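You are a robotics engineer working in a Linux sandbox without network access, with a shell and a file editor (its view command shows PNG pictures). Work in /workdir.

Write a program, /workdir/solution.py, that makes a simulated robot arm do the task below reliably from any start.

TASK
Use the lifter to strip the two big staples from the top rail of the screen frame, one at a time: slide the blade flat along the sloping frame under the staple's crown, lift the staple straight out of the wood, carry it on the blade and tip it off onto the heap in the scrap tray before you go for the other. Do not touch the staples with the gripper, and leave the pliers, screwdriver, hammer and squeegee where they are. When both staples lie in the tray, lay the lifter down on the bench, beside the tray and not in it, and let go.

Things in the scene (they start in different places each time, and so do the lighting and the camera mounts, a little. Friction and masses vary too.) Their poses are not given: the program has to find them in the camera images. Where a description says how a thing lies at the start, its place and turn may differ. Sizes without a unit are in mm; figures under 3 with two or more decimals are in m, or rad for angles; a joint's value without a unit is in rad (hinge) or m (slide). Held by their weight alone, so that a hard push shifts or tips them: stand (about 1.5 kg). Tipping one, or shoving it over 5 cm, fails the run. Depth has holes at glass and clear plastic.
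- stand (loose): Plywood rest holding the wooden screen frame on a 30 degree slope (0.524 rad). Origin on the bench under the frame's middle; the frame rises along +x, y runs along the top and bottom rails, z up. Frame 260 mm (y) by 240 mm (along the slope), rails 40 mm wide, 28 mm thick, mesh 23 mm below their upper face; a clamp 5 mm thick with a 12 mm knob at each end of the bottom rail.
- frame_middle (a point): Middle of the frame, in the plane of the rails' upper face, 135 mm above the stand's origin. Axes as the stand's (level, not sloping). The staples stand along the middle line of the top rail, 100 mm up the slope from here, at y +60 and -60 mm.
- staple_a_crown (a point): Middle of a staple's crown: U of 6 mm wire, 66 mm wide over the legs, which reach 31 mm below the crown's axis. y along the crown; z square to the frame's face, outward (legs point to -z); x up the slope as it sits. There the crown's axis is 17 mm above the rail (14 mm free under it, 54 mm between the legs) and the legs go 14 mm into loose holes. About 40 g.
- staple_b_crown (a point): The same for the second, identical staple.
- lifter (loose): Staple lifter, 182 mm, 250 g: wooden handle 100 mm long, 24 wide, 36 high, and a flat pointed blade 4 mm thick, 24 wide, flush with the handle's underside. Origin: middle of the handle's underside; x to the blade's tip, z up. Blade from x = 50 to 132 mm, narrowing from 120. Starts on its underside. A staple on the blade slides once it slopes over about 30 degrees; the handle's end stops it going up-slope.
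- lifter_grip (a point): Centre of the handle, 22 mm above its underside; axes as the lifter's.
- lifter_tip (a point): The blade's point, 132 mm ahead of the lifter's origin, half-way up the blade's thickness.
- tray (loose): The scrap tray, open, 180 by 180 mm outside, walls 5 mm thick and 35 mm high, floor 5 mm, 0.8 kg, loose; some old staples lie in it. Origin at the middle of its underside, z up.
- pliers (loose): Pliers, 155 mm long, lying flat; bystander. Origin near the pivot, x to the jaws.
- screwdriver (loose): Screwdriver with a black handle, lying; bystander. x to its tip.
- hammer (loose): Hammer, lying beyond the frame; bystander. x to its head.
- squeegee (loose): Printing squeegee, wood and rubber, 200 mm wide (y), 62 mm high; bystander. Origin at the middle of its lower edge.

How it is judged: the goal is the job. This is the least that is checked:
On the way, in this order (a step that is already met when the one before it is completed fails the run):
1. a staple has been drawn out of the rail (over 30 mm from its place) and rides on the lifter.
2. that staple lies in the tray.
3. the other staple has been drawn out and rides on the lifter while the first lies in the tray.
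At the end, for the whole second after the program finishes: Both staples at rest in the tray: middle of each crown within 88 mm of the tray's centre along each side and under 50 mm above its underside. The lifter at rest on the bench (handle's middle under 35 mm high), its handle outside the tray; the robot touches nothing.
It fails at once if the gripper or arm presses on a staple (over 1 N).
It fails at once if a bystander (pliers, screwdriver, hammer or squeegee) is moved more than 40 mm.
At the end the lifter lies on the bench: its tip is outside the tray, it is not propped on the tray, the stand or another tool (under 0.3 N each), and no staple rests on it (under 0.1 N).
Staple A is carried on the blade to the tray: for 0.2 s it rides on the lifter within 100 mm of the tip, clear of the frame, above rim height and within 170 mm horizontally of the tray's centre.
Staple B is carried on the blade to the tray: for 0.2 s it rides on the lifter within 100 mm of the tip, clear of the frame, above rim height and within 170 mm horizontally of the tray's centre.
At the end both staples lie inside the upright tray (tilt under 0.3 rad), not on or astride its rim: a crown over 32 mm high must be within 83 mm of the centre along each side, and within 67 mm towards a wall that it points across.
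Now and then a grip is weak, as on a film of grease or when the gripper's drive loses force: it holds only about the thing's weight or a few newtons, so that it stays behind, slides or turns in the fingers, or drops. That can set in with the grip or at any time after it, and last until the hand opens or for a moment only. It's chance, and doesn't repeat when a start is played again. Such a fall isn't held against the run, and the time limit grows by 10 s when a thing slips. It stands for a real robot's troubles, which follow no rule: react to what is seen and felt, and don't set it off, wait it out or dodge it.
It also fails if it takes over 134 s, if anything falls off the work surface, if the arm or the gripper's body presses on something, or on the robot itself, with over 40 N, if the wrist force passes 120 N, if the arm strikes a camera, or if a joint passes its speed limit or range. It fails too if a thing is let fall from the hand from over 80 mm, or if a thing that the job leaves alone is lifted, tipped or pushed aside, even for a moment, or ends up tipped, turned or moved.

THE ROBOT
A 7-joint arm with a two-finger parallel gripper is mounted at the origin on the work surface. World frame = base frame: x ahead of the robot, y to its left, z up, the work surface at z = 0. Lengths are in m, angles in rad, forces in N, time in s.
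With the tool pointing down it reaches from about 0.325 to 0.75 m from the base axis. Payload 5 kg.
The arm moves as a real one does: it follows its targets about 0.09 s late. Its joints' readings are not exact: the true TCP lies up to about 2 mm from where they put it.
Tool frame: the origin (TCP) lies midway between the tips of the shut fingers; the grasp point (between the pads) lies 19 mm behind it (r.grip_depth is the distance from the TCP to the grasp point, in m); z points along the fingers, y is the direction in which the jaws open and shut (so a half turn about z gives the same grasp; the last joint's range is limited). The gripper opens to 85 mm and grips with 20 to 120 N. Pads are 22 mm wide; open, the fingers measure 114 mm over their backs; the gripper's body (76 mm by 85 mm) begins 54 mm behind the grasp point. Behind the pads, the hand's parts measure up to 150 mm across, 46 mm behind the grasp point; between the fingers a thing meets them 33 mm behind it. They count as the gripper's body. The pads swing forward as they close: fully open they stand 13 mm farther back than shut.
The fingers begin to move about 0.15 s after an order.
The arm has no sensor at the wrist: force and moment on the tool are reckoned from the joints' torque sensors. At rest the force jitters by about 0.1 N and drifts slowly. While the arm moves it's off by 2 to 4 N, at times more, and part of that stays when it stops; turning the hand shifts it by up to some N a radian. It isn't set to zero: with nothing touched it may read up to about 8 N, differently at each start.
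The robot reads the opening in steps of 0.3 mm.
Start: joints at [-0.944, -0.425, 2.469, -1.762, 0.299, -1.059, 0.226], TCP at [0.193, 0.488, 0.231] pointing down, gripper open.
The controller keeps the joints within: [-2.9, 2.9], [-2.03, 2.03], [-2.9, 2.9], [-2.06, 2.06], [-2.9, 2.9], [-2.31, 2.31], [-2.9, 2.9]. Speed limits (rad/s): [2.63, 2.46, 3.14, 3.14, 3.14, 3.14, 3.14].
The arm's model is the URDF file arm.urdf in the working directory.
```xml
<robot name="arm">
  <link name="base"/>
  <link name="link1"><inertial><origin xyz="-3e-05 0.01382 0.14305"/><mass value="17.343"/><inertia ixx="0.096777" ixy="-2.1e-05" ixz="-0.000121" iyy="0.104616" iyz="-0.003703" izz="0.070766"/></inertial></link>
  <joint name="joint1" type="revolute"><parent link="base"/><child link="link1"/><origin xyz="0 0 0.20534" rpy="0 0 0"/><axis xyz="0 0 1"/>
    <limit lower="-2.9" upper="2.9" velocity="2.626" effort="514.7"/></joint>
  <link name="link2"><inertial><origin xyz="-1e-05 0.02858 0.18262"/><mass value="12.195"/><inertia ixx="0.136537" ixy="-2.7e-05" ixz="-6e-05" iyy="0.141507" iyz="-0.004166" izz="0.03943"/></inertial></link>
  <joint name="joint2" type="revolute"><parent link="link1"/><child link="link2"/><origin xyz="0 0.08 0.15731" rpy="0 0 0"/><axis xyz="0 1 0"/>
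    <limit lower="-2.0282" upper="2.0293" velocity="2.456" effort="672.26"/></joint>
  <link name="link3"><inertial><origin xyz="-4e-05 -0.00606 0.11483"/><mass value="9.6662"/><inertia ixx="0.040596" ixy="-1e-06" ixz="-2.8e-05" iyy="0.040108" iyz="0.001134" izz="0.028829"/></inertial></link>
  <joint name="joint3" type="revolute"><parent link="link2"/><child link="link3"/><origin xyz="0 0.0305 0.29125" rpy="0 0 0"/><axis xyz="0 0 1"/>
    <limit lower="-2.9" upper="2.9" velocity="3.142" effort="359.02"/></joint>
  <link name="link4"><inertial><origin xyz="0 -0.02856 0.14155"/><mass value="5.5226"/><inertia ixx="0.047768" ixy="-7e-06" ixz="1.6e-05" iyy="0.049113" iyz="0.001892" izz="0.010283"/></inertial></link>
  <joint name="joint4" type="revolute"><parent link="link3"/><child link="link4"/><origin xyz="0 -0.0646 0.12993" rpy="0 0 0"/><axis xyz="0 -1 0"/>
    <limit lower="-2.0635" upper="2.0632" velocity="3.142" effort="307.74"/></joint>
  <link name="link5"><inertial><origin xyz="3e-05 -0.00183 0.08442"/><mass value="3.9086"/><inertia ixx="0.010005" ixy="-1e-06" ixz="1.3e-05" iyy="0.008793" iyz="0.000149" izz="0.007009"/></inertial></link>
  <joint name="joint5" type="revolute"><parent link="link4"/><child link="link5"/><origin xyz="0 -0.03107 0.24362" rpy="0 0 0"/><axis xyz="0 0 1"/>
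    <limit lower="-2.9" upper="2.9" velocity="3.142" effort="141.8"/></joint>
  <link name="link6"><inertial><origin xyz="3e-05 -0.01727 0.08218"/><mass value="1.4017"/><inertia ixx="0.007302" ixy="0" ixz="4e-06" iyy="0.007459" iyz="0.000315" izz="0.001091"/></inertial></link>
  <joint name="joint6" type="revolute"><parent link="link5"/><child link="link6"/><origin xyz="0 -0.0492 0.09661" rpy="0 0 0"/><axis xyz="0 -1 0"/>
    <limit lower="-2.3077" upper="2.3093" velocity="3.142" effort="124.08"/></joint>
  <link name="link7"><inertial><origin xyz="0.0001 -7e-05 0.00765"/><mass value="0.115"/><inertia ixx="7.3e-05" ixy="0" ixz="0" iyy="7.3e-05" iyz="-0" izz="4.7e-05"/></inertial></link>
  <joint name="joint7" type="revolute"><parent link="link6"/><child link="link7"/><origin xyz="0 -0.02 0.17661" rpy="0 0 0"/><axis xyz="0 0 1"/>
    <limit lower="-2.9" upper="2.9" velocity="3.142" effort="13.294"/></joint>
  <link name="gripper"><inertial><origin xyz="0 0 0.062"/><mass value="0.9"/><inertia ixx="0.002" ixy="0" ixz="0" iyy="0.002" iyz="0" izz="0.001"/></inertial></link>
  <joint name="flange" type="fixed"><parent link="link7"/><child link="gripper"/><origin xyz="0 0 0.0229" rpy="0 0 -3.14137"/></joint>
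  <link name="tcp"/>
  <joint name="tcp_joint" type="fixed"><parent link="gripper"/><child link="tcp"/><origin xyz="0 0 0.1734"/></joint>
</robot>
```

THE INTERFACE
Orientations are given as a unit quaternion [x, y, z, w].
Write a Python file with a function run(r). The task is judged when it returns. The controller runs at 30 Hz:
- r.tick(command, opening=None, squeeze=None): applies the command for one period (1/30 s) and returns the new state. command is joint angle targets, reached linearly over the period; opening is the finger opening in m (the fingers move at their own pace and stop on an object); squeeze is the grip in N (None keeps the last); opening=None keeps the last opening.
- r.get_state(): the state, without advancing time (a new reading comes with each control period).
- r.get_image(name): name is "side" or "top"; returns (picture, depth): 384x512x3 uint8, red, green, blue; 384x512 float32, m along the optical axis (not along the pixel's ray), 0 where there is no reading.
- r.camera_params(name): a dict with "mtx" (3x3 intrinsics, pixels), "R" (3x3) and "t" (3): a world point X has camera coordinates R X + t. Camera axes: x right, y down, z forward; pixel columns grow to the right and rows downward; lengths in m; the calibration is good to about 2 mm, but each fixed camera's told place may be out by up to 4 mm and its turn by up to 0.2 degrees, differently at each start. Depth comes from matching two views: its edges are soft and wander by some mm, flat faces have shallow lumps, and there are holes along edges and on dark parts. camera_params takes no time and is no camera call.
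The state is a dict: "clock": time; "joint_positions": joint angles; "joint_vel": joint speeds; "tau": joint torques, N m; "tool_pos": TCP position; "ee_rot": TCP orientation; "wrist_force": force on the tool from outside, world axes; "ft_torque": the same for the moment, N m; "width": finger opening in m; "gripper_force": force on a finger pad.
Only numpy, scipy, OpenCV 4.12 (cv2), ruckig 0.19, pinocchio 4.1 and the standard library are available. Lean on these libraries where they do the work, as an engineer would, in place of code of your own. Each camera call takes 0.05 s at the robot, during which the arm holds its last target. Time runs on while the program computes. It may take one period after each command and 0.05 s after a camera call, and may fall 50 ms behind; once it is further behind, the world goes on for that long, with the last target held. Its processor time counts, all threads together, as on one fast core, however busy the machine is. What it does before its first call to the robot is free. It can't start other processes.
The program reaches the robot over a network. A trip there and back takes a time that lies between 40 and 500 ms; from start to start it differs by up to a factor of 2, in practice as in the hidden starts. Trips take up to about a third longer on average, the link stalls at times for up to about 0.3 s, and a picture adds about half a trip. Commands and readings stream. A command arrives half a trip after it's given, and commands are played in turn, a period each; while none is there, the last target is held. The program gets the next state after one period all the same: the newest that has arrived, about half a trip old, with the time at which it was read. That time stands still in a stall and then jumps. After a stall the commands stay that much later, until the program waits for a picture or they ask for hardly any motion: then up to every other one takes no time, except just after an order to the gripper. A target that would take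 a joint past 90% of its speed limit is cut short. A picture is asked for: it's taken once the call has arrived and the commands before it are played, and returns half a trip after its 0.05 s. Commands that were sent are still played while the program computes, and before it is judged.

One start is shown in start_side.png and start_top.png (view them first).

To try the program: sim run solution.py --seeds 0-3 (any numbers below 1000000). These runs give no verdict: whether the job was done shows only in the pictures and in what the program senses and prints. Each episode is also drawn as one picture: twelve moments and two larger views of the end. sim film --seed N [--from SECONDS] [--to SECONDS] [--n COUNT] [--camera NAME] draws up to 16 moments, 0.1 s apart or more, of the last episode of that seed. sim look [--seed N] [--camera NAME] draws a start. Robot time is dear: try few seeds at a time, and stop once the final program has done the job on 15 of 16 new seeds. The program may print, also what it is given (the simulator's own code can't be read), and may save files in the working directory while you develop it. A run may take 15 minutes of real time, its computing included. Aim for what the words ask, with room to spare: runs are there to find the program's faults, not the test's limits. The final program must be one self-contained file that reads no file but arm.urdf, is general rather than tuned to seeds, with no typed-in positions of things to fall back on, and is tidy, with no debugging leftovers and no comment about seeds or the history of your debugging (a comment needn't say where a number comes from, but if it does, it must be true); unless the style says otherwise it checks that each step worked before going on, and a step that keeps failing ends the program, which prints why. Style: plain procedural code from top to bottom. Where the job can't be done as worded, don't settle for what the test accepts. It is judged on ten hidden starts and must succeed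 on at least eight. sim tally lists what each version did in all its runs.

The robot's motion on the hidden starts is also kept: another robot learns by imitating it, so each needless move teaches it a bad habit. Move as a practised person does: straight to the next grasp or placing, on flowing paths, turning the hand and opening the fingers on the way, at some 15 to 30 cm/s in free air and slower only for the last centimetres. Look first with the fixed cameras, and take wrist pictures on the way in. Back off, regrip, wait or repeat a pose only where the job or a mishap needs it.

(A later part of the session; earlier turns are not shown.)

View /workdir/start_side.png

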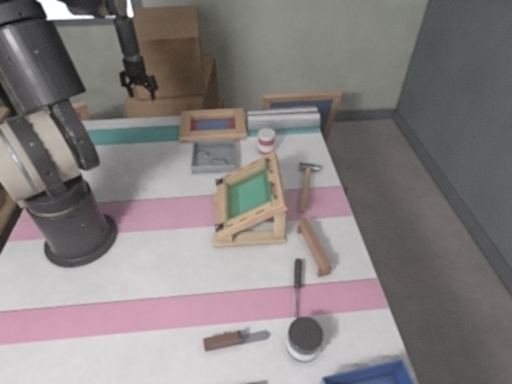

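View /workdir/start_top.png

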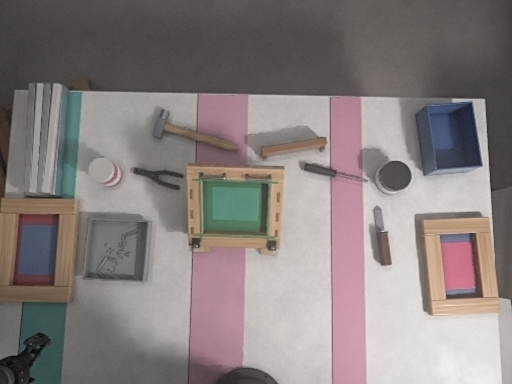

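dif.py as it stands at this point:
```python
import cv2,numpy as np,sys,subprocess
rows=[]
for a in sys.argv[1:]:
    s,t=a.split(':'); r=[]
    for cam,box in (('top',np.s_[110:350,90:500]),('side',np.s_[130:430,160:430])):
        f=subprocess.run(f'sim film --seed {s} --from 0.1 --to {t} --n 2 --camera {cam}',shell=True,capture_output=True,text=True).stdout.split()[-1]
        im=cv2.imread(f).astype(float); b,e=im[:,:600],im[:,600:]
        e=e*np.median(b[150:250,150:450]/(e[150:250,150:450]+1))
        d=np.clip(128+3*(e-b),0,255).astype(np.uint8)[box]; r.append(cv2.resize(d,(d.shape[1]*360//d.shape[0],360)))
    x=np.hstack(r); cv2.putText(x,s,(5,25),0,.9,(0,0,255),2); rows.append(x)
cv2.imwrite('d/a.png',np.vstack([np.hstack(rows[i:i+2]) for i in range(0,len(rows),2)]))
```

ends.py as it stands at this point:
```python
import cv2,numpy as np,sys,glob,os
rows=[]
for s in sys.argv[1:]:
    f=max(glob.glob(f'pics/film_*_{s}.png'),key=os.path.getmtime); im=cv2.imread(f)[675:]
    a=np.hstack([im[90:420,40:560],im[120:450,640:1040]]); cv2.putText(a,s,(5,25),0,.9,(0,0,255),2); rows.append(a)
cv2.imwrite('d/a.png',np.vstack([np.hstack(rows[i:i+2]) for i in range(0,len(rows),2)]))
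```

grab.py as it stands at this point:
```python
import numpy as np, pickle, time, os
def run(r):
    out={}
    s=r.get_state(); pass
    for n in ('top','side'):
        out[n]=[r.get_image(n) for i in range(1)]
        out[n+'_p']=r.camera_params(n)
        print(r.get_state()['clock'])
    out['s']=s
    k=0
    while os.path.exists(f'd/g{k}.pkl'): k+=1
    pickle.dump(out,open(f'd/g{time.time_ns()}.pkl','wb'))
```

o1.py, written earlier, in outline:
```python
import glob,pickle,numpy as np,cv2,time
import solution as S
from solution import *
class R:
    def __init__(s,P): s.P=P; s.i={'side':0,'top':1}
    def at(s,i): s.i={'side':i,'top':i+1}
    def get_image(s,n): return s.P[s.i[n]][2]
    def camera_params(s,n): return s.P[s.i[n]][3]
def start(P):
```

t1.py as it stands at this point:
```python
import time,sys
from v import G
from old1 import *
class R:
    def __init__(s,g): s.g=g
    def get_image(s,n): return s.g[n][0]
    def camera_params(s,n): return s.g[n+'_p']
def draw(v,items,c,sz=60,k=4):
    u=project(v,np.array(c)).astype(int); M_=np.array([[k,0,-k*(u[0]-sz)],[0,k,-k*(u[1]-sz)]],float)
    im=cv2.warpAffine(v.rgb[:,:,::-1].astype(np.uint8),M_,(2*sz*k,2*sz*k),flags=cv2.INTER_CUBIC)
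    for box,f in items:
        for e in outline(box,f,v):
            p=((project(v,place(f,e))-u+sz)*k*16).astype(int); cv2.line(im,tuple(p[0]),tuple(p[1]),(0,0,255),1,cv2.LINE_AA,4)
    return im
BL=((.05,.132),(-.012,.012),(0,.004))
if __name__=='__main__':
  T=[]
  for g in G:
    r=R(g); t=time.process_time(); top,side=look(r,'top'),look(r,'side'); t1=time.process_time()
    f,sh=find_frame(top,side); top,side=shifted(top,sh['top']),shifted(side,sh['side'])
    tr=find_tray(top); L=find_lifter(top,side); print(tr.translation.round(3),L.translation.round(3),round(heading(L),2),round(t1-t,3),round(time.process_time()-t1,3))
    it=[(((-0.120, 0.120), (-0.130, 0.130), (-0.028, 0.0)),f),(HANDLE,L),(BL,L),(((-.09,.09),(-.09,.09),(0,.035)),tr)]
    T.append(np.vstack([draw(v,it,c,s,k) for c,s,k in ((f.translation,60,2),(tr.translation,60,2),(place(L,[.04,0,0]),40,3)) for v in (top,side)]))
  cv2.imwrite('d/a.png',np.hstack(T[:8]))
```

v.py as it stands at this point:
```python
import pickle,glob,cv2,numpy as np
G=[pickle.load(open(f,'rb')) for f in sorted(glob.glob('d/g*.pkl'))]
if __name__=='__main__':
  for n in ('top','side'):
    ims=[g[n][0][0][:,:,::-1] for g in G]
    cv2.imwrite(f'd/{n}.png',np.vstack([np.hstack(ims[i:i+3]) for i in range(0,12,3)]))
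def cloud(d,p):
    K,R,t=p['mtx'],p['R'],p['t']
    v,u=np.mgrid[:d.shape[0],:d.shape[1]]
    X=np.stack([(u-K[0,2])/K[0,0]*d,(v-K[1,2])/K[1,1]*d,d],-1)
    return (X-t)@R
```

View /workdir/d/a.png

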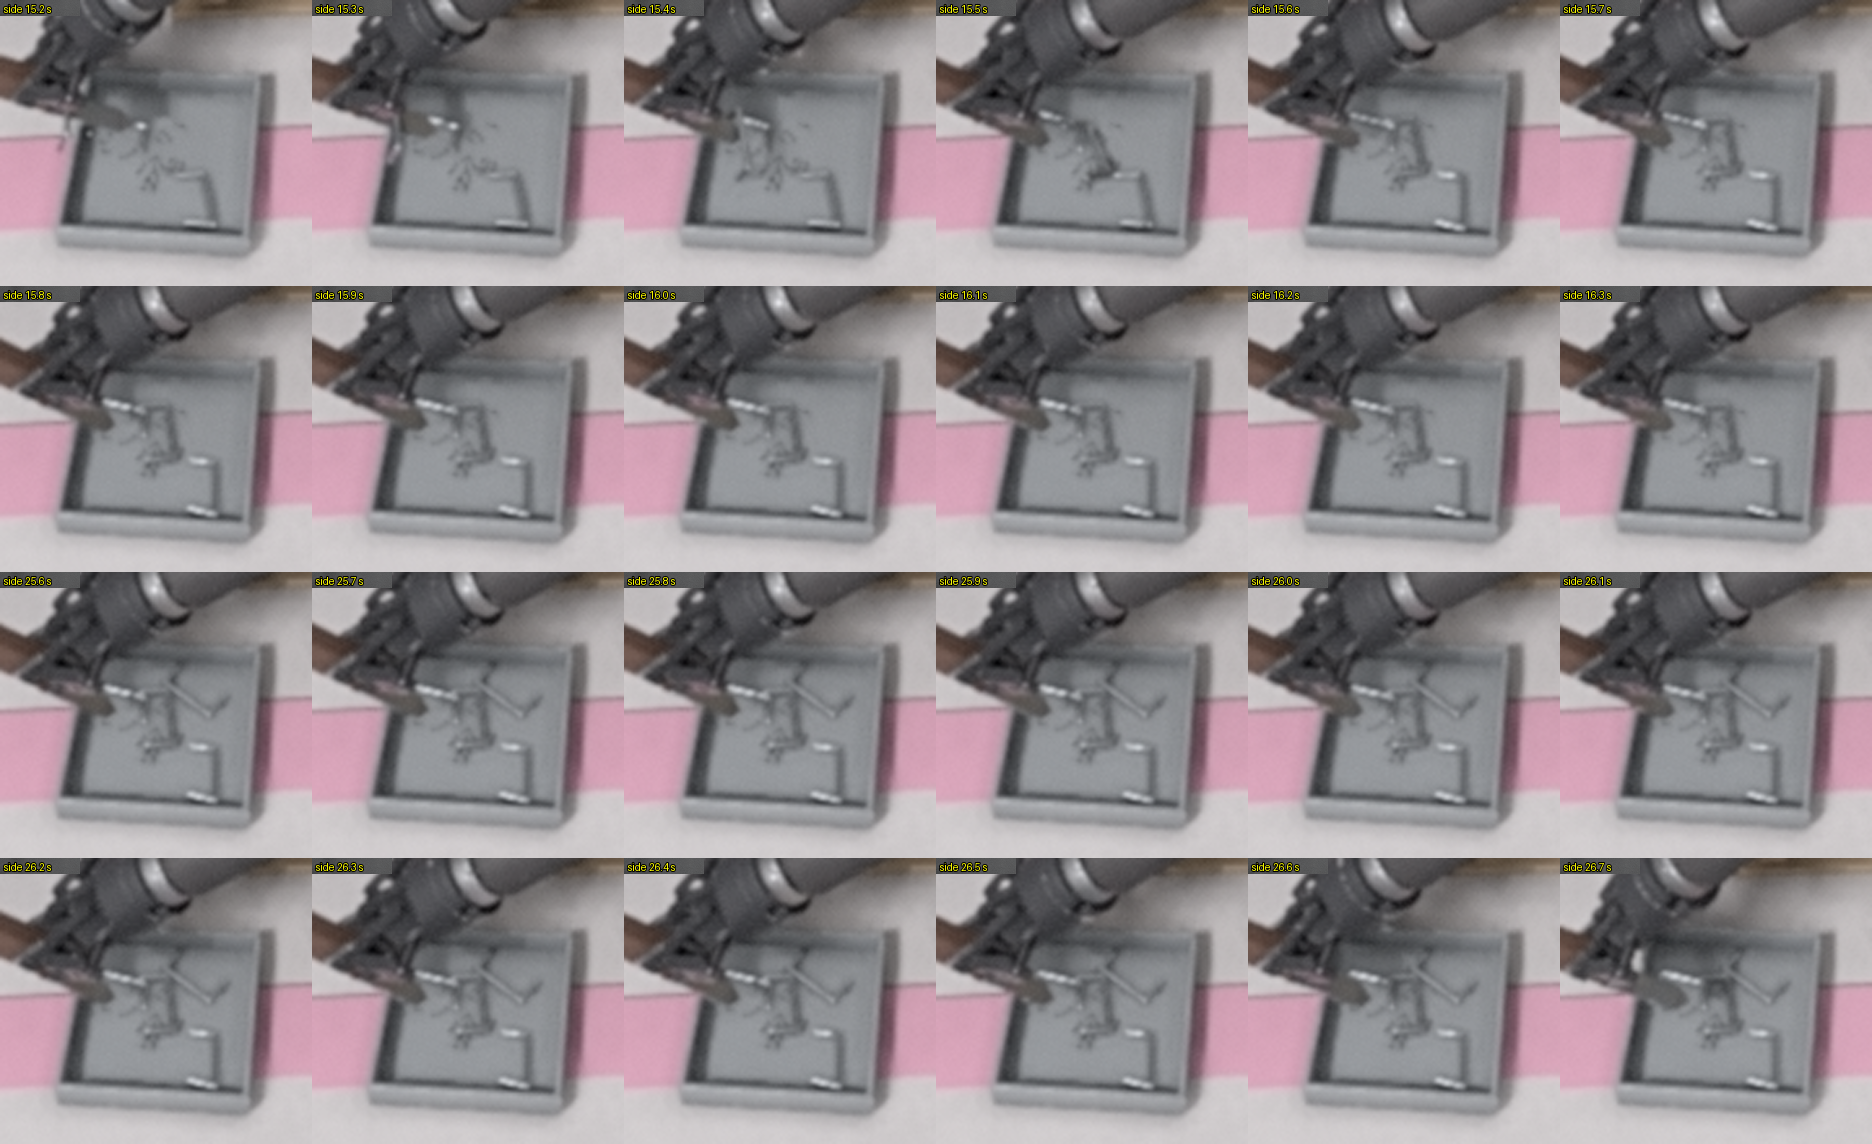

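```bash
cd /workdir && sim run solution.py --seeds 608-615 --film | grep -v drawn | tee d/last.txt; sim tally | tail -1; python3 dif.py $(awk '/^seed/{gsub(":","",$2); gsub("\\(","",$4); printf "%s:%.1f ",$2,$4-0.1}' d/last.txt); cp d/a.png d/b.png; python3 ends.py 608 609 610 611 612 613 614 615
```

View /workdir/d/a.png

View /workdir/d/b.png

```text
seed 608: ran (32.72 s, 0.18 s of it while the program computed)
  peaks (forces smoothed over 0.04 s; joint_speed as a share of its limit): {'wrist_N': 26.11, 'joint_speed': 0.44}
  printed:
    Both staples lie in the tray and the lifter lies beside it.
seed 609: ran (2.63 s)
  peaks (forces smoothed over 0.04 s; joint_speed as a share of its limit): {'wrist_N': 0.03, 'joint_speed': 0.0}
  printed:
    Stopped: the cameras disagree about the screen frame.
seed 610: ran (31.87 s, 0.17 s of it while the program computed)
  peaks (forces smoothed over 0.04 s; joint_speed as a share of its limit): {'wrist_N': 22.27, 'joint_speed': 0.4}
  printed:
    Both staples lie in the tray and the lifter lies beside it.
seed 611: ran (31.45 s, 0.17 s of it while the program computed)
  peaks (forces smoothed over 0.04 s; joint_speed as a share of its limit): {'wrist_N': 24.18, 'joint_speed': 0.42}
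  printed:
    Both staples lie in the tray and the lifter lies beside it.
seed 612: ran (34.01 s, 0.17 s of it while the program computed)
  peaks (forces smoothed over 0.04 s; joint_speed as a share of its limit): {'wrist_N': 25.68, 'joint_speed': 0.45}
  printed:
    The grip is weak.
    Both staples lie in the tray and the lifter lies beside it.
seed 613: ran (35.68 s, 0.17 s of it while the program computed)
  peaks (forces smoothed over 0.04 s; joint_speed as a share of its limit): {'wrist_N': 35.48, 'joint_speed': 0.37}
  printed:
    Both staples lie in the tray and the lifter lies beside it.
seed 614: ran (44.81 s, 0.17 s of it while the program computed)
  peaks (forces smoothed over 0.04 s; joint_speed as a share of its limit): {'wrist_N': 34.69, 'joint_speed': 0.41}
  printed:
    Staple 1: the grip weakened.
    Both staples lie in the tray and the lifter lies beside it.
seed 615: ran (34.0 s, 0.14 s of it while the program computed)
  peaks (forces smoothed over 0.04 s; joint_speed as a share of its limit): {'wrist_N': 37.39, 'joint_speed': 0.4}
  printed:
    Both staples lie in the tray and the lifter lies beside it.
8 run
version 36, solution.py as it stands: 16 runs, on seeds 600-615; peak wrist force 37 N, highest fall 44 mm, largest shift of a thing to be left alone 13 mm
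Traceback (most recent call last):
  File "/workdir/ends.py", line 4, in <module>
    f=max(glob.glob(f'pics/film_*_{s}.png'),key=os.path.getmtime); im=cv2.imread(f)[675:]
ValueError: max() iterable argument is empty
```

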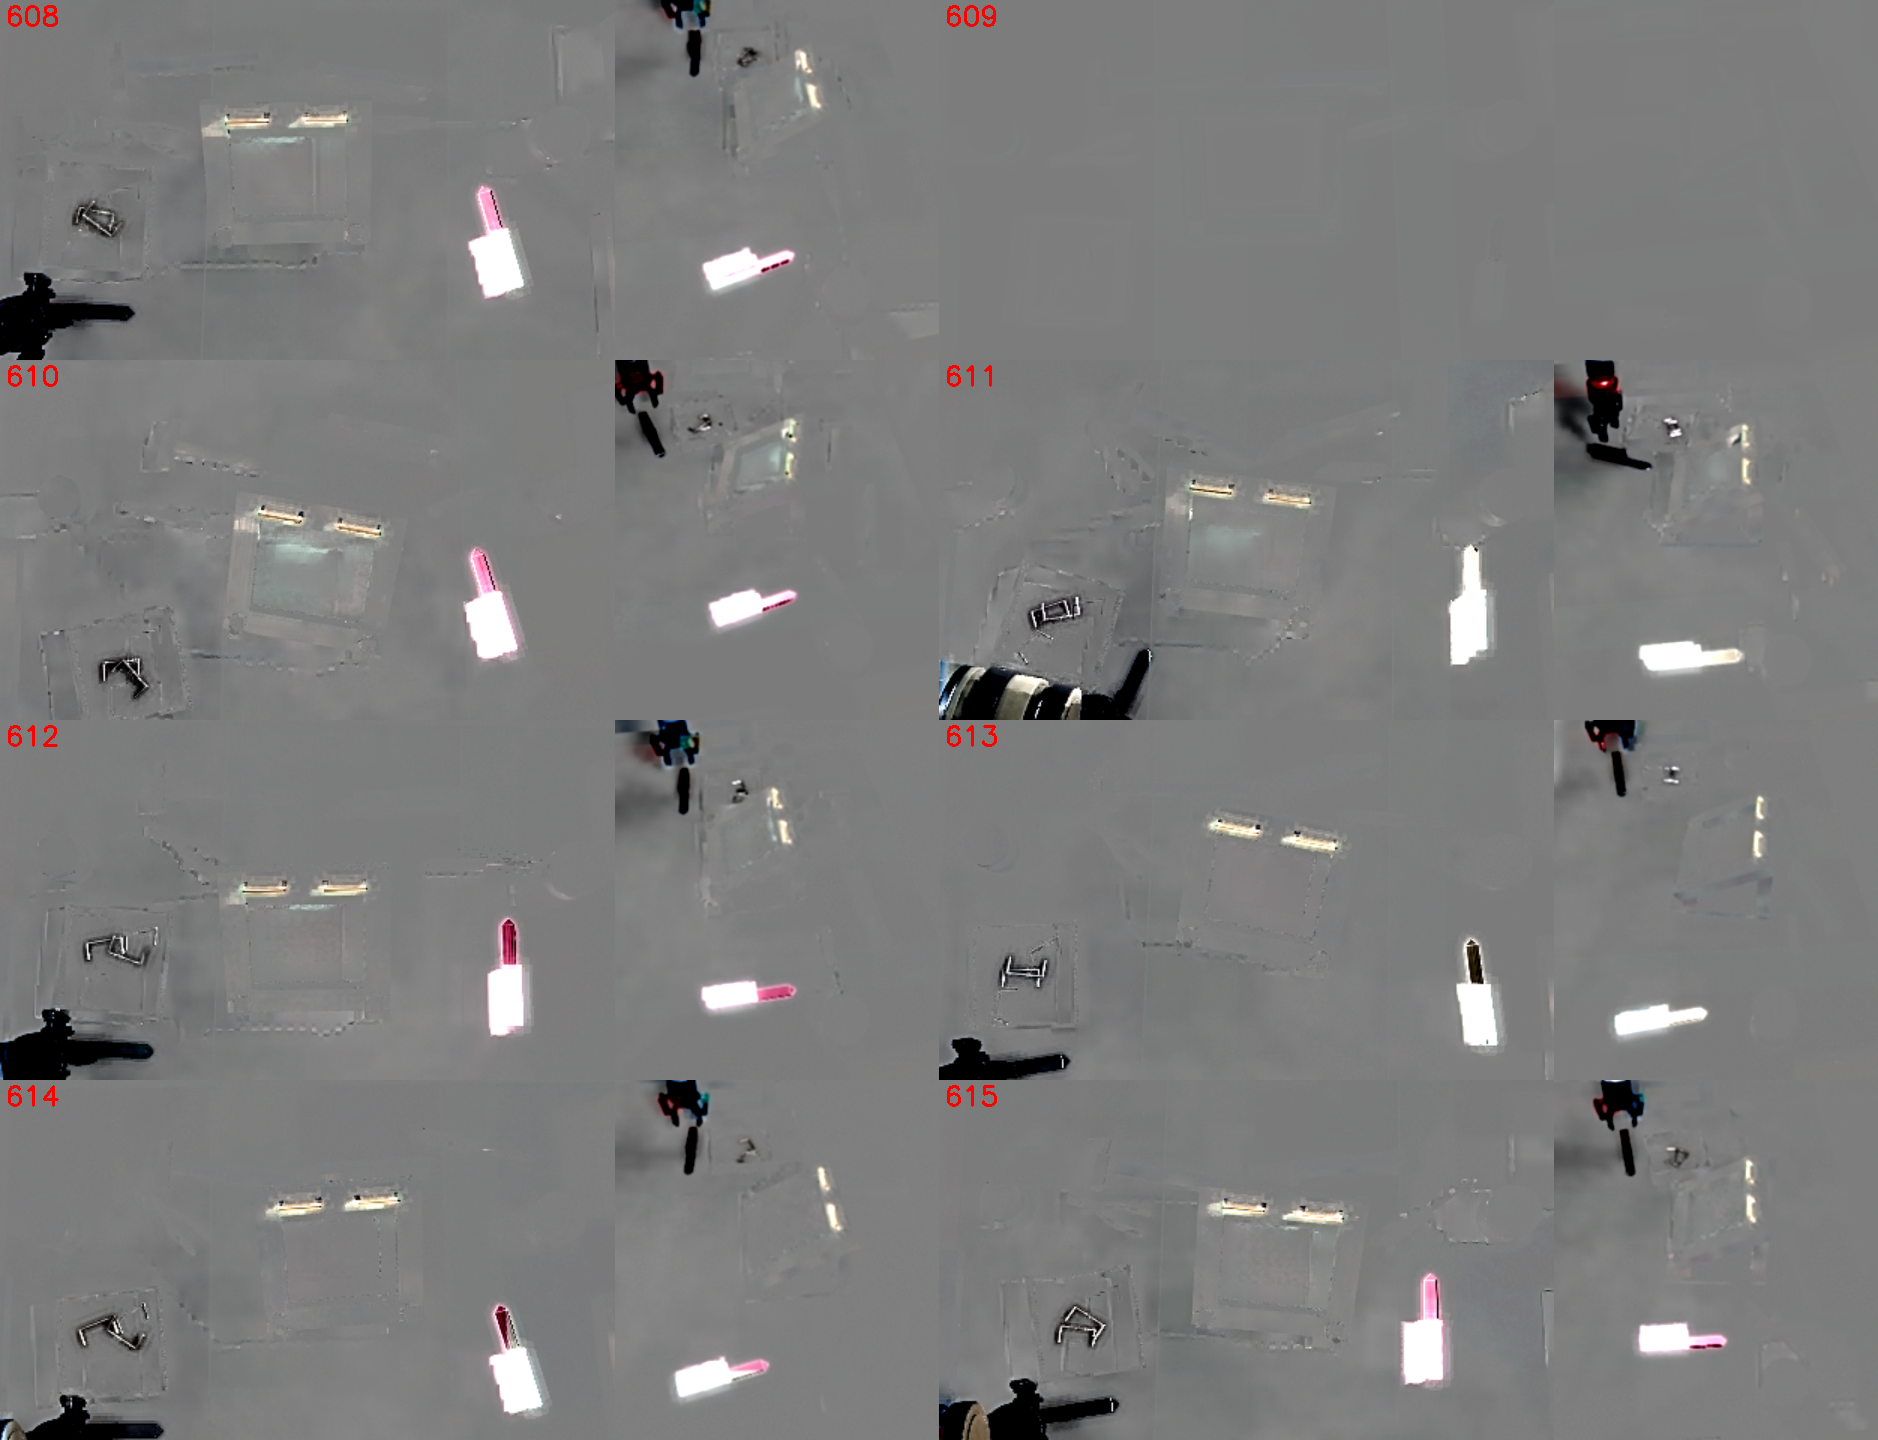

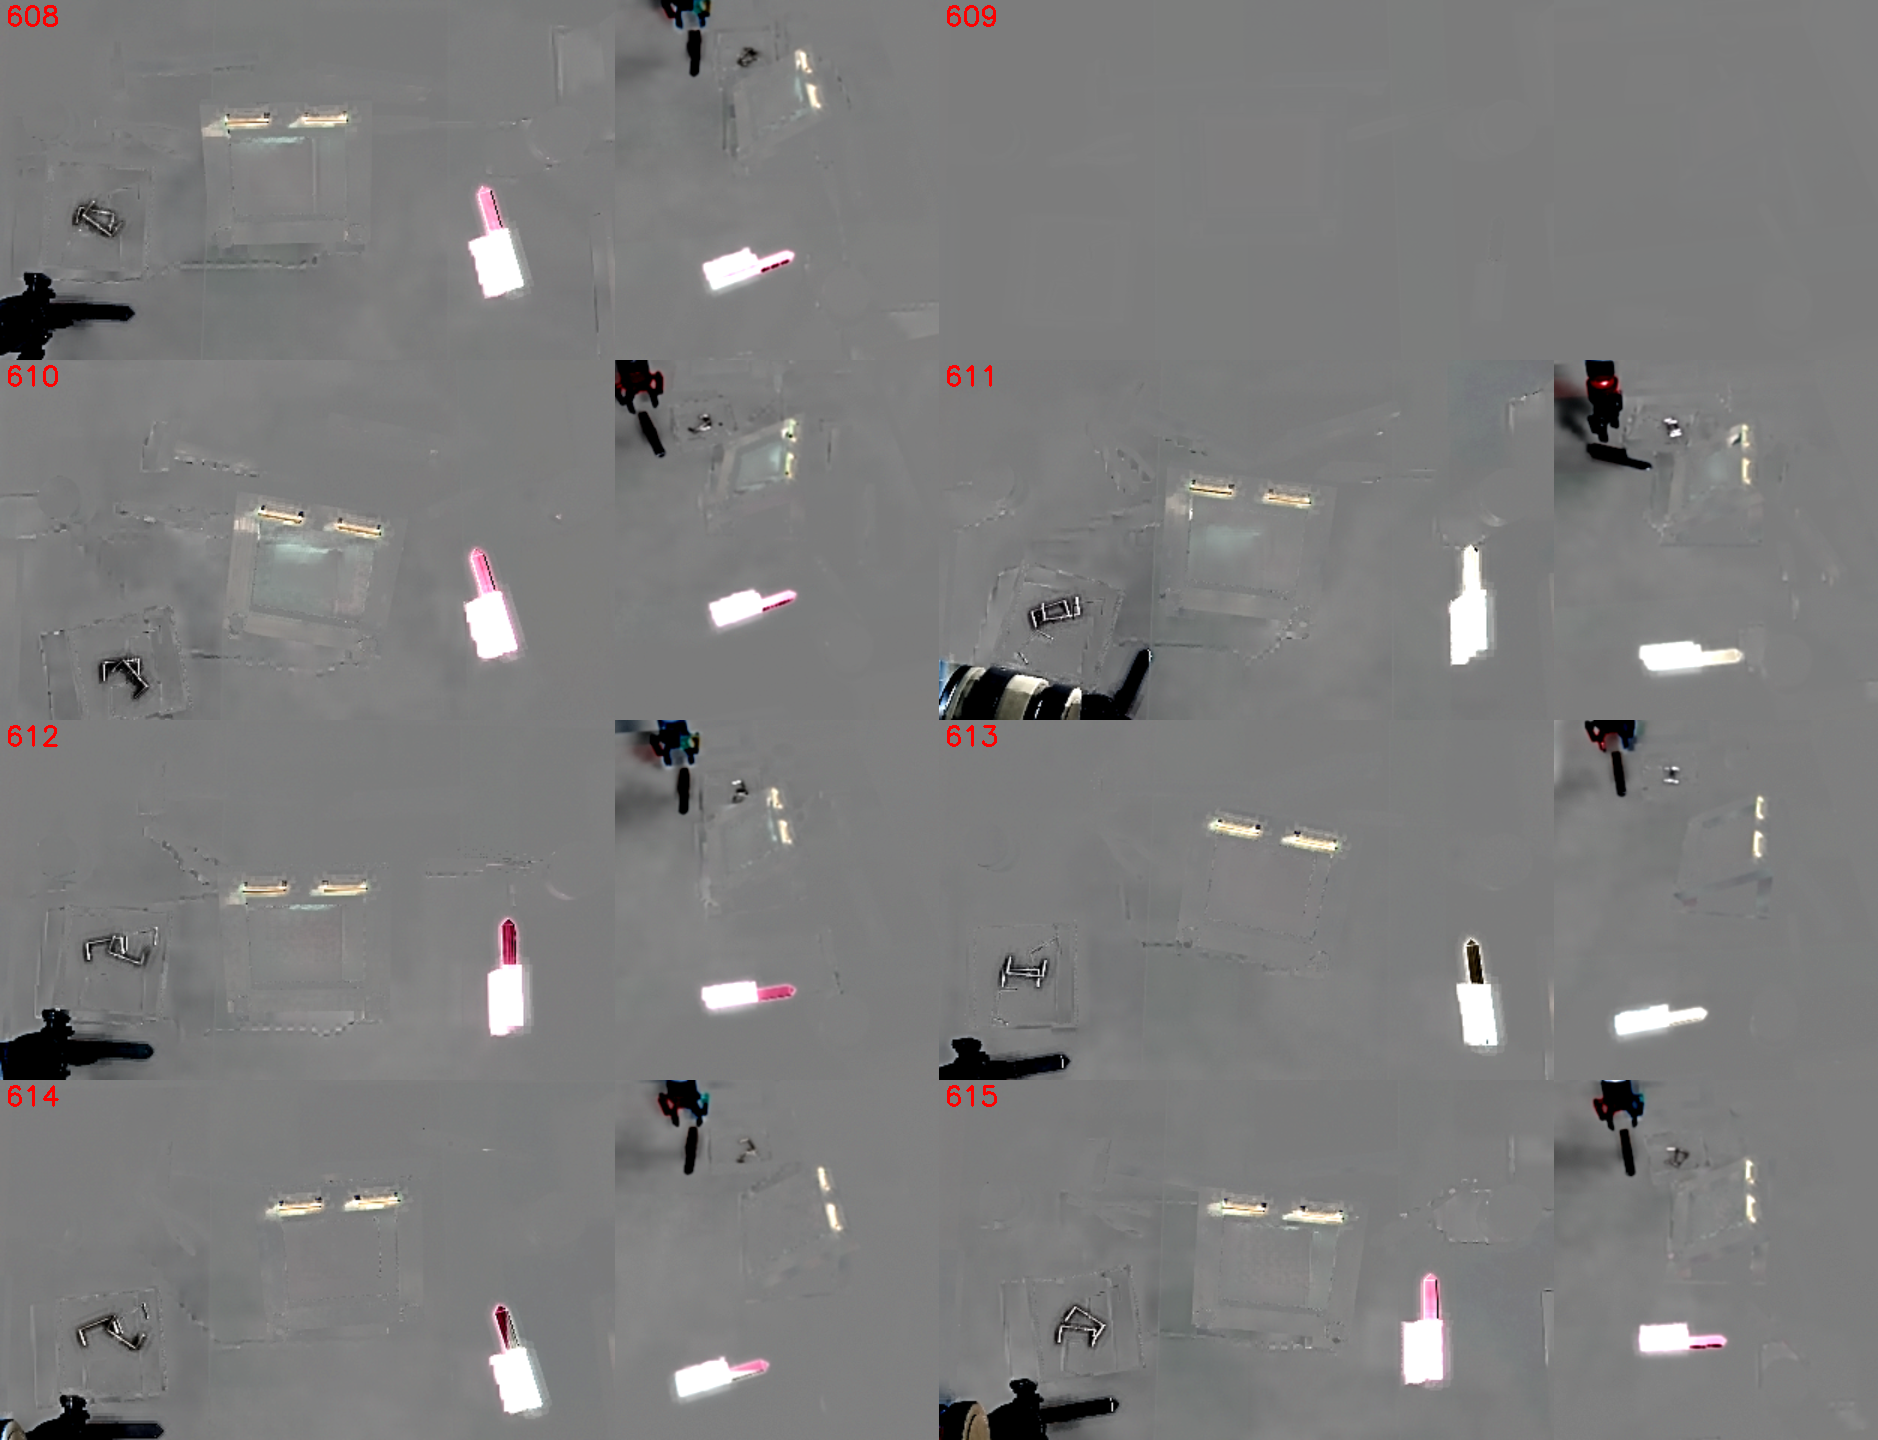

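```bash
cd /workdir && cp solution.py v36.py && sim run grab.py --seeds 609 | tail -1 && cat > o24.py <<'E'
from o1 import *
from t1 import draw
from v import G
rows=[]
for k,g in enumerate(G):
    job=SimpleNamespace(r=R(gp(g)),before={},shifts={"top": np.zeros(3), "side": np.zeros(3)})
    top,side=look(job,'top'),look(job,'side'); height=top.points[...,2]
    for points, colours in blobs(top, (height > 0.068) & (height < 0.22), 3000):
        centre, length, width, _ = footprint(points)
        if 0.23 < length < 0.33 and width > 0.18 and np.mean(colours[:, 1] > colours[:, 0]) > 0.15: break
    rise = np.linalg.lstsq(np.c_[points[:, :2], np.ones(len(points))], points[:, 2], rcond=None)[0]
    yaw = np.arctan2(rise[1], rise[0]); guess = [*place(pose(*centre, 0, yaw), [-0.015, 0, 0])[:2],yaw]
    spread = np.array([0.02, 0.02, 0.1])
    a = fit_edges(frame_pose, guess, spread, top, frame_marks, (6, 4, 2.5, 2)); b = fit_edges(frame_pose, a, spread, side, frame_marks)
    rows.append([length,width,*(a-guess),*(b-a)])
r=np.array(rows); print(r[:-1].min(0)); print(r[:-1].max(0)); print(r[:-1].mean(0)); print(r[:-1].std(0)); print(r[-1])
B=((-0.120, 0.120), (-0.130, 0.130), (-0.028, 0.0))
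cv2.imwrite('d/a.png',np.vstack([np.hstack([draw(v,[(B,frame_pose(p))],frame_pose(a).translation,85,3) for p in (guess,a,b)]) for v in (top,side)]))
E
python3 o24.py
```

View /workdir/d/a.png

```text
1 run
[ 0.266  0.229 -0.011 -0.008 -0.032 -0.011 -0.017 -0.06 ]
[0.293 0.264 0.007 0.013 0.037 0.012 0.01  0.018]
[ 0.279  0.246 -0.     0.003 -0.004  0.001 -0.004 -0.011]
[0.007 0.007 0.004 0.004 0.013 0.004 0.005 0.014]
[ 0.283  0.253 -0.005  0.011  0.044  0.003 -0.004 -0.088]
```

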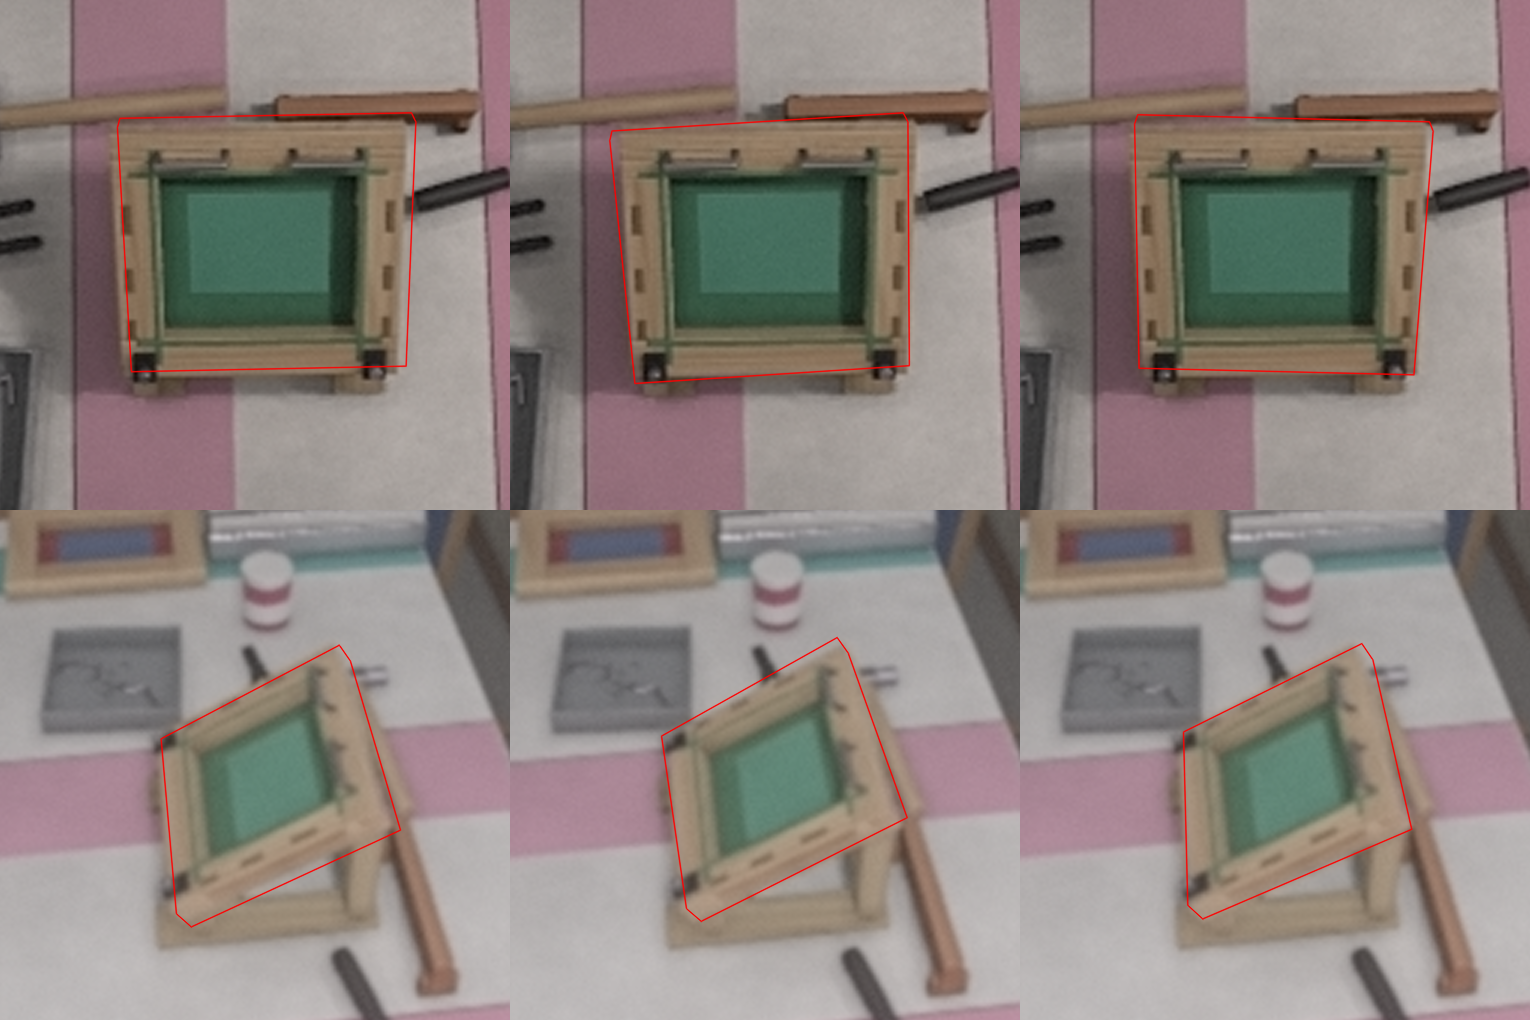

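```bash
cd /workdir && cat > o25.py <<'E'
from o1 import *
from v import G
def fit(make_pose, guess, spread, view, find_marks, reaches, fs, nf):
    guess = params = np.array(guess, float)
    for reach in reaches:
        points, target, normal, weight = find_marks(view, make_pose(params), reach)
        def misfit(trial):
            gaps = np.sum((project(view, place(make_pose(trial), points)) - target) * normal, axis=1)
            return np.r_[weight * gaps, (trial - guess) / spread]
        params = least_squares(misfit, params, loss="cauchy", f_scale=fs(reach), x_scale=spread, max_nfev=nf).x
    return params
C=[]
for k,g in enumerate(G):
    job=SimpleNamespace(r=R(gp(g)),before={},shifts={"top": np.zeros(3), "side": np.zeros(3)})
    top,side=look(job,'top'),look(job,'side'); height=top.points[...,2]
    for points, colours in blobs(top, (height > 0.068) & (height < 0.22), 3000):
        centre, length, width, _ = footprint(points)
        if 0.23 < length < 0.33 and width > 0.18 and np.mean(colours[:, 1] > colours[:, 0]) > 0.15: break
    rise = np.linalg.lstsq(np.c_[points[:, :2], np.ones(len(points))], points[:, 2], rcond=None)[0]
    yaw = np.arctan2(rise[1], rise[0]); C.append((top,side,[*place(pose(*centre, 0, yaw), [-0.015, 0, 0])[:2],yaw]))
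spread = np.array([0.02, 0.02, 0.1]); ref=None
for name,fs,nf in (('best',lambda r:.3*r,40),('now',lambda r:.6,8),('nfev30',lambda r:.6,30),('grad',lambda r:.3*r,8),('grad.5',lambda r:r*r*.15,8)):
    t=time.process_time(); A=np.array([fit(frame_pose,g,spread,tp,frame_marks,(6,4,2.5,2),fs,nf) for tp,s,g in C]); B=np.array([fit(frame_pose,a,spread,s,frame_marks,(4,2.5,2),fs,nf) for a,(tp,s,g) in zip(A,C)]); t=(time.process_time()-t)/len(C)
    if ref is None: ref=A,B
    d=B-A; print(name,round(t,3),'mean',d.mean(0),'sd',d.std(0),'yaw',np.sort(d[:,2])[[0,1,2,3,-2,-1]],'vs best',np.sort(abs(A-ref[0])[:,2])[-5:],np.sort(abs(A-ref[0])[:,:2].max(1))[-4:],np.sort(abs(B-ref[1])[:,:2].max(1))[-4:])
E
python3 o25.py
```

```text
best 0.017 mean [ 0.001 -0.004 -0.012] sd [0.004 0.005 0.016] yaw [-0.088 -0.071 -0.048 -0.046  0.017  0.019] vs best [0. 0. 0. 0. 0.] [0. 0. 0. 0.] [0. 0. 0. 0.]
now 0.017 mean [ 0.001 -0.004 -0.012] sd [0.004 0.005 0.015] yaw [-0.088 -0.06  -0.051 -0.044  0.017  0.018] vs best [0.005 0.007 0.008 0.012 0.015] [0.002 0.002 0.003 0.004] [0.001 0.001 0.002 0.003]
nfev30 0.017 mean [ 0.001 -0.004 -0.012] sd [0.004 0.005 0.015] yaw [-0.088 -0.06  -0.051 -0.044  0.017  0.018] vs best [0.005 0.007 0.008 0.011 0.019] [0.002 0.002 0.003 0.004] [0.001 0.001 0.002 0.003]
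grad 0.016 mean [ 0.001 -0.004 -0.012] sd [0.004 0.005 0.016] yaw [-0.088 -0.071 -0.048 -0.046  0.017  0.019] vs best [0. 0. 0. 0. 0.] [0. 0. 0. 0.] [0. 0. 0. 0.]
grad.5 0.015 mean [ 0.001 -0.004 -0.012] sd [0.004 0.005 0.016] yaw [-0.088 -0.078 -0.051 -0.046  0.018  0.021] vs best [0.003 0.006 0.007 0.007 0.018] [0.001 0.001 0.003 0.004] [0.001 0.001 0.002 0.004]
```

```bash
cd /workdir && cat >> o25.py <<'E'
A=np.array([fit(frame_pose,g,spread,tp,frame_marks,(6,4,2.5,2),lambda r:.6,8) for tp,s,g in C]); B=np.array([fit(frame_pose,a,spread,s,frame_marks,(4,2.5,2),lambda r:.6,8) for a,(tp,s,g) in zip(A,C)])
T=[]
for k in np.argsort((B-A)[:,2])[:3]:
    tp,s,g=C[k]; row=[]
    for p,reach in ((g,6),(A[k],2)):
        pts,tg,n,w=frame_marks(tp,frame_pose(p),reach); c=project(tp,frame_pose(A[k]).translation).astype(int)-[70,75]
        im=cv2.resize(np.clip(warmth(tp.rgb)[c[1]:c[1]+130,c[0]:c[0]+140]*400+100,0,255).astype(np.uint8),None,fx=4.5,fy=4.5,interpolation=0); im=cv2.cvtColor(im,8)
        for a,b,ww in zip(project(tp,place(frame_pose(p),pts)),tg,w):
            cv2.circle(im,tuple(int(v) for v in (a-c+.5)*4.5),1,(0,0,255),-1); cv2.circle(im,tuple(int(v) for v in (b-c+.5)*4.5),2,(0,int(255*ww),0),-1)
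        row.append(im)
    T.append(np.vstack(row))
cv2.imwrite('d/a.png',np.hstack(T))
E
python3 o25.py >/dev/null
```

View /workdir/d/a.png

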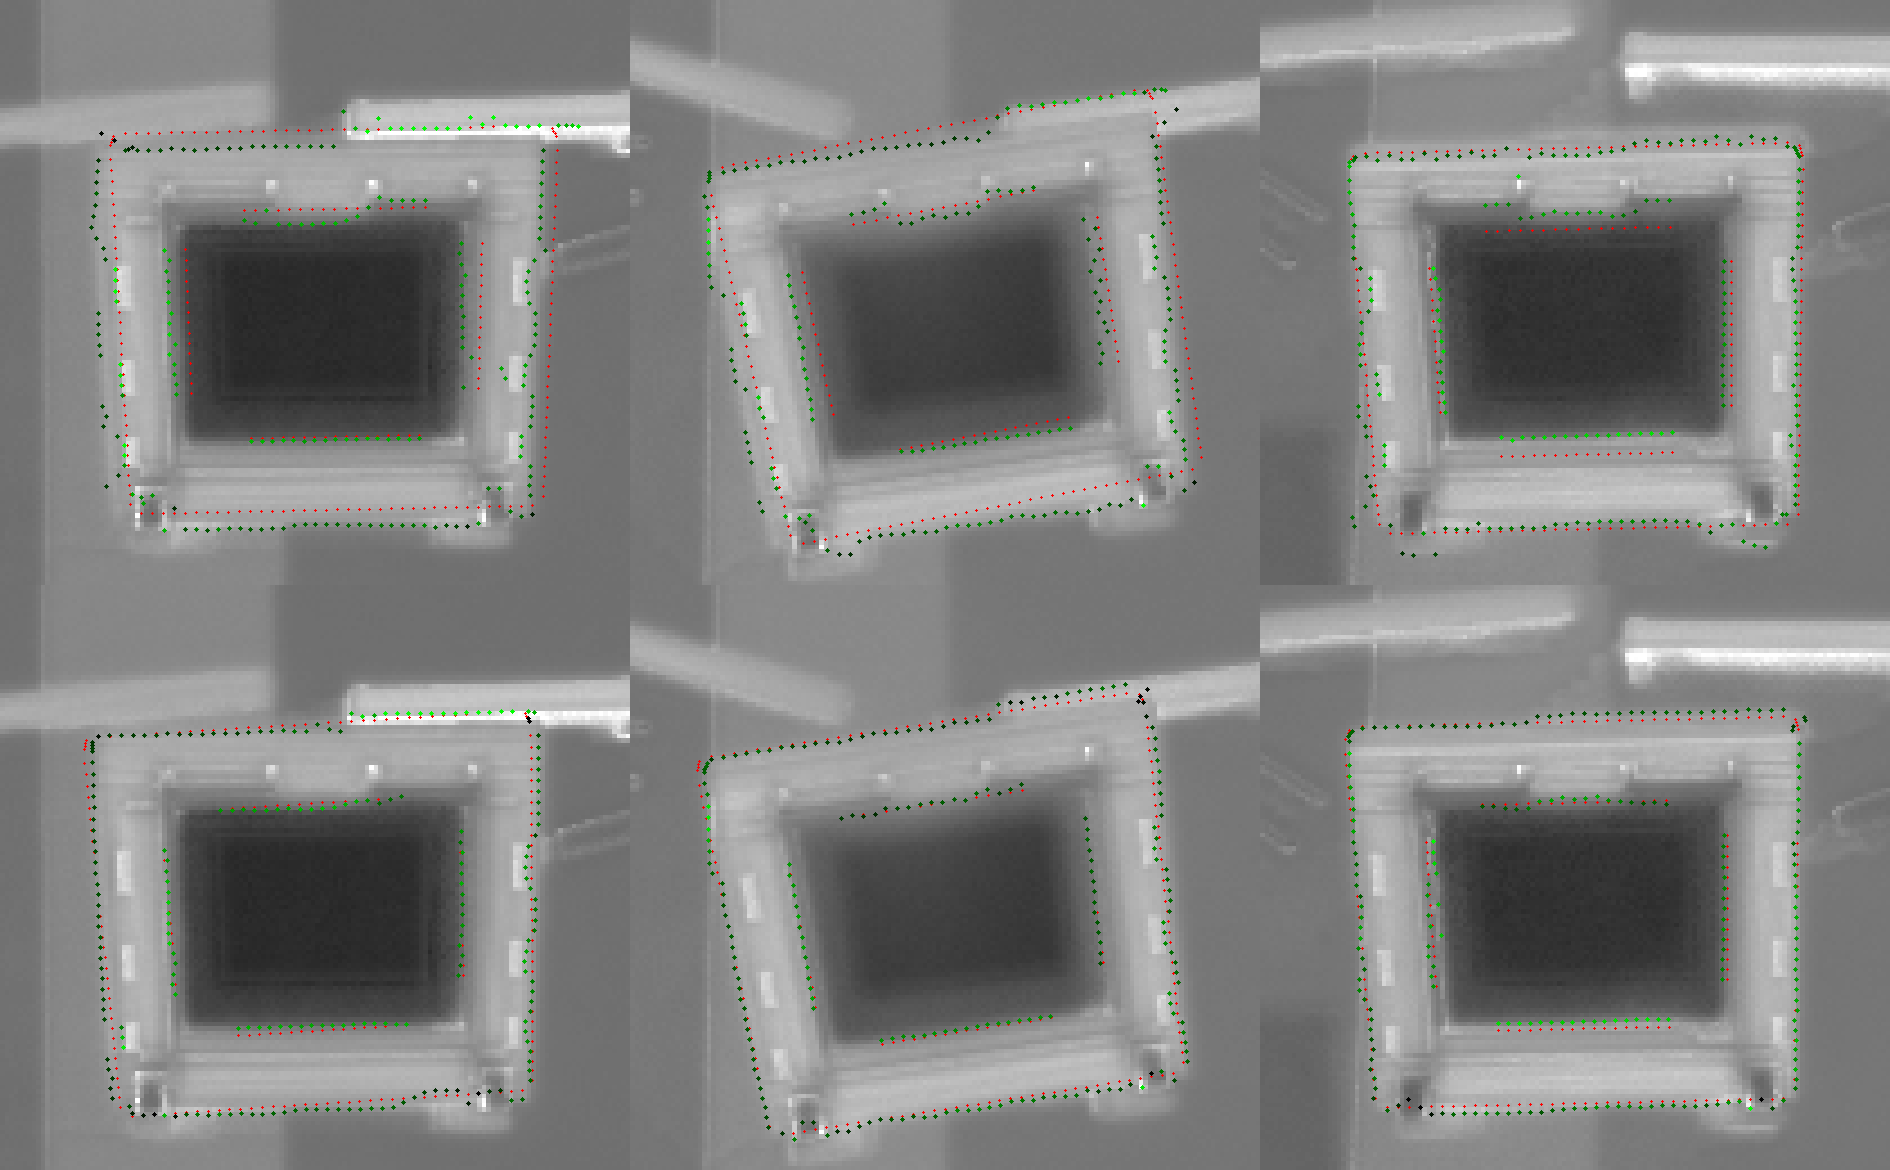

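```bash
cd /workdir && sed -n '1,/^spread = /p' o25.py > o26.py && cat >> o26.py <<'E'
def capped(q):
    def marks(view,frame,reach):
        p,t,n,w=frame_marks(view,frame,reach); return p,t,n,(np.minimum(w/np.percentile(w,q),1) if q else w)
    return marks
for q,fs in ((0,lambda r:.6),(50,lambda r:.6),(30,lambda r:.6),(50,lambda r:.3*r),(30,lambda r:.3*r)):
    m=capped(q); A=np.array([fit(frame_pose,g,spread,tp,m,(6,4,2.5,2),fs,8) for tp,s,g in C]); B=np.array([fit(frame_pose,a,spread,s,m,(4,2.5,2),fs,8) for a,(tp,s,g) in zip(A,C)])
    g=np.array([c[2] for c in C]); F=A+[.5,.3,.3]*(B-A)
    if ref is None: ref=F
    d=B-A; print(q,'mean',d.mean(0),'sd',d.std(0).round(4).tolist(),'yaw',np.sort(d[:,2])[[0,1,2,3,-2,-1]],'top-guess yaw sd',(A-g)[:,2].std().round(4),'change',(F-ref).mean(0).round(4).tolist(),(F-ref).std(0).round(4).tolist())
E
python3 o26.py
```

```text
0 mean [ 0.001 -0.004 -0.012] sd [0.0043, 0.0049, 0.0155] yaw [-0.088 -0.06  -0.051 -0.044  0.017  0.018] top-guess yaw sd 0.0139 change [0.0, 0.0, 0.0] [0.0, 0.0, 0.0]
50 mean [ 0.    -0.004 -0.005] sd [0.0046, 0.0051, 0.0129] yaw [-0.069 -0.048 -0.033 -0.029  0.021  0.022] top-guess yaw sd 0.0143 change [-0.0007, -0.0002, 0.0044] [0.0011, 0.0004, 0.0043]
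30 mean [ 0.    -0.004 -0.004] sd [0.0044, 0.0051, 0.0126] yaw [-0.042 -0.038 -0.032 -0.031  0.022  0.05 ] top-guess yaw sd 0.0145 change [-0.0009, -0.0003, 0.0052] [0.0011, 0.0005, 0.0048]
50 mean [ 0.    -0.004 -0.004] sd [0.0044, 0.0051, 0.0129] yaw [-0.068 -0.049 -0.028 -0.027  0.02   0.024] top-guess yaw sd 0.0145 change [-0.0008, -0.0003, 0.0043] [0.0011, 0.0004, 0.0041]
30 mean [ 0.    -0.004 -0.004] sd [0.0044, 0.0051, 0.0128] yaw [-0.067 -0.046 -0.03  -0.028  0.019  0.024] top-guess yaw sd 0.0147 change [-0.0009, -0.0003, 0.0048] [0.0011, 0.0005, 0.0047]
```

```bash
cd /workdir && cmp solution.py v36.py && mkdir -p scratch && for f in *.py *.sh inj.txt d; do [ "$f" != solution.py ] && mv "$f" scratch/; done; rm -rf __pycache__; ls; grep -n -i "seed\|debug\|open(\|pickle" solution.py; grep -n "print(" solution.py; sim tally | tail -8
```

```text
arm.urdf
pics
scratch
solution.py
start_side.png
start_top.png
155:def footprint(points):
238:        centre, length, width, _ = footprint(points)
307:        _, length, width, _ = footprint(points)
316:    centre, length, _, yaw = footprint(points)
635:        print("The grip is weak.")
910:                print(f"Staple {count}: {trouble}.")
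925:        print("Both staples lie in the tray and the lifter lies beside it.")
927:        print(f"Stopped: {reason}.")
version 29, solution.py: 4 runs, on seeds 100-103; peak wrist force 37 N, highest fall 25 mm, largest shift of a thing to be left alone 4 mm
version 30, solution.py: 10 runs, on seeds 200-209; peak wrist force 36 N, highest fall 40 mm, largest shift of a thing to be left alone 4 mm
version 31, debug.py: 4 runs, on seeds 34,204-205,209; peak wrist force 36 N, highest fall 24 mm, largest shift of a thing to be left alone 1 mm
version 32, solution.py: 6 runs, on seeds 300-305; peak wrist force 36 N, highest fall 30 mm, largest shift of a thing to be left alone 23 mm
version 33, solution.py: 8 runs, on seeds 304,500-506; peak wrist force 37 N, highest fall 32 mm, largest shift of a thing to be left alone 2 mm
version 34, dev.py: 1 runs, on seeds 505; peak wrist force 31 N, highest fall 26 mm, largest shift of a thing to be left alone 0 mm
version 35, dev.py: 4 runs, on seeds 443,445,451,505; peak wrist force 38 N, highest fall 34 mm, largest shift of a thing to be left alone 1 mm
version 36, solution.py as it stands: 16 runs, on seeds 600-615; peak wrist force 37 N, highest fall 44 mm, largest shift of a thing to be left alone 13 mm
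```

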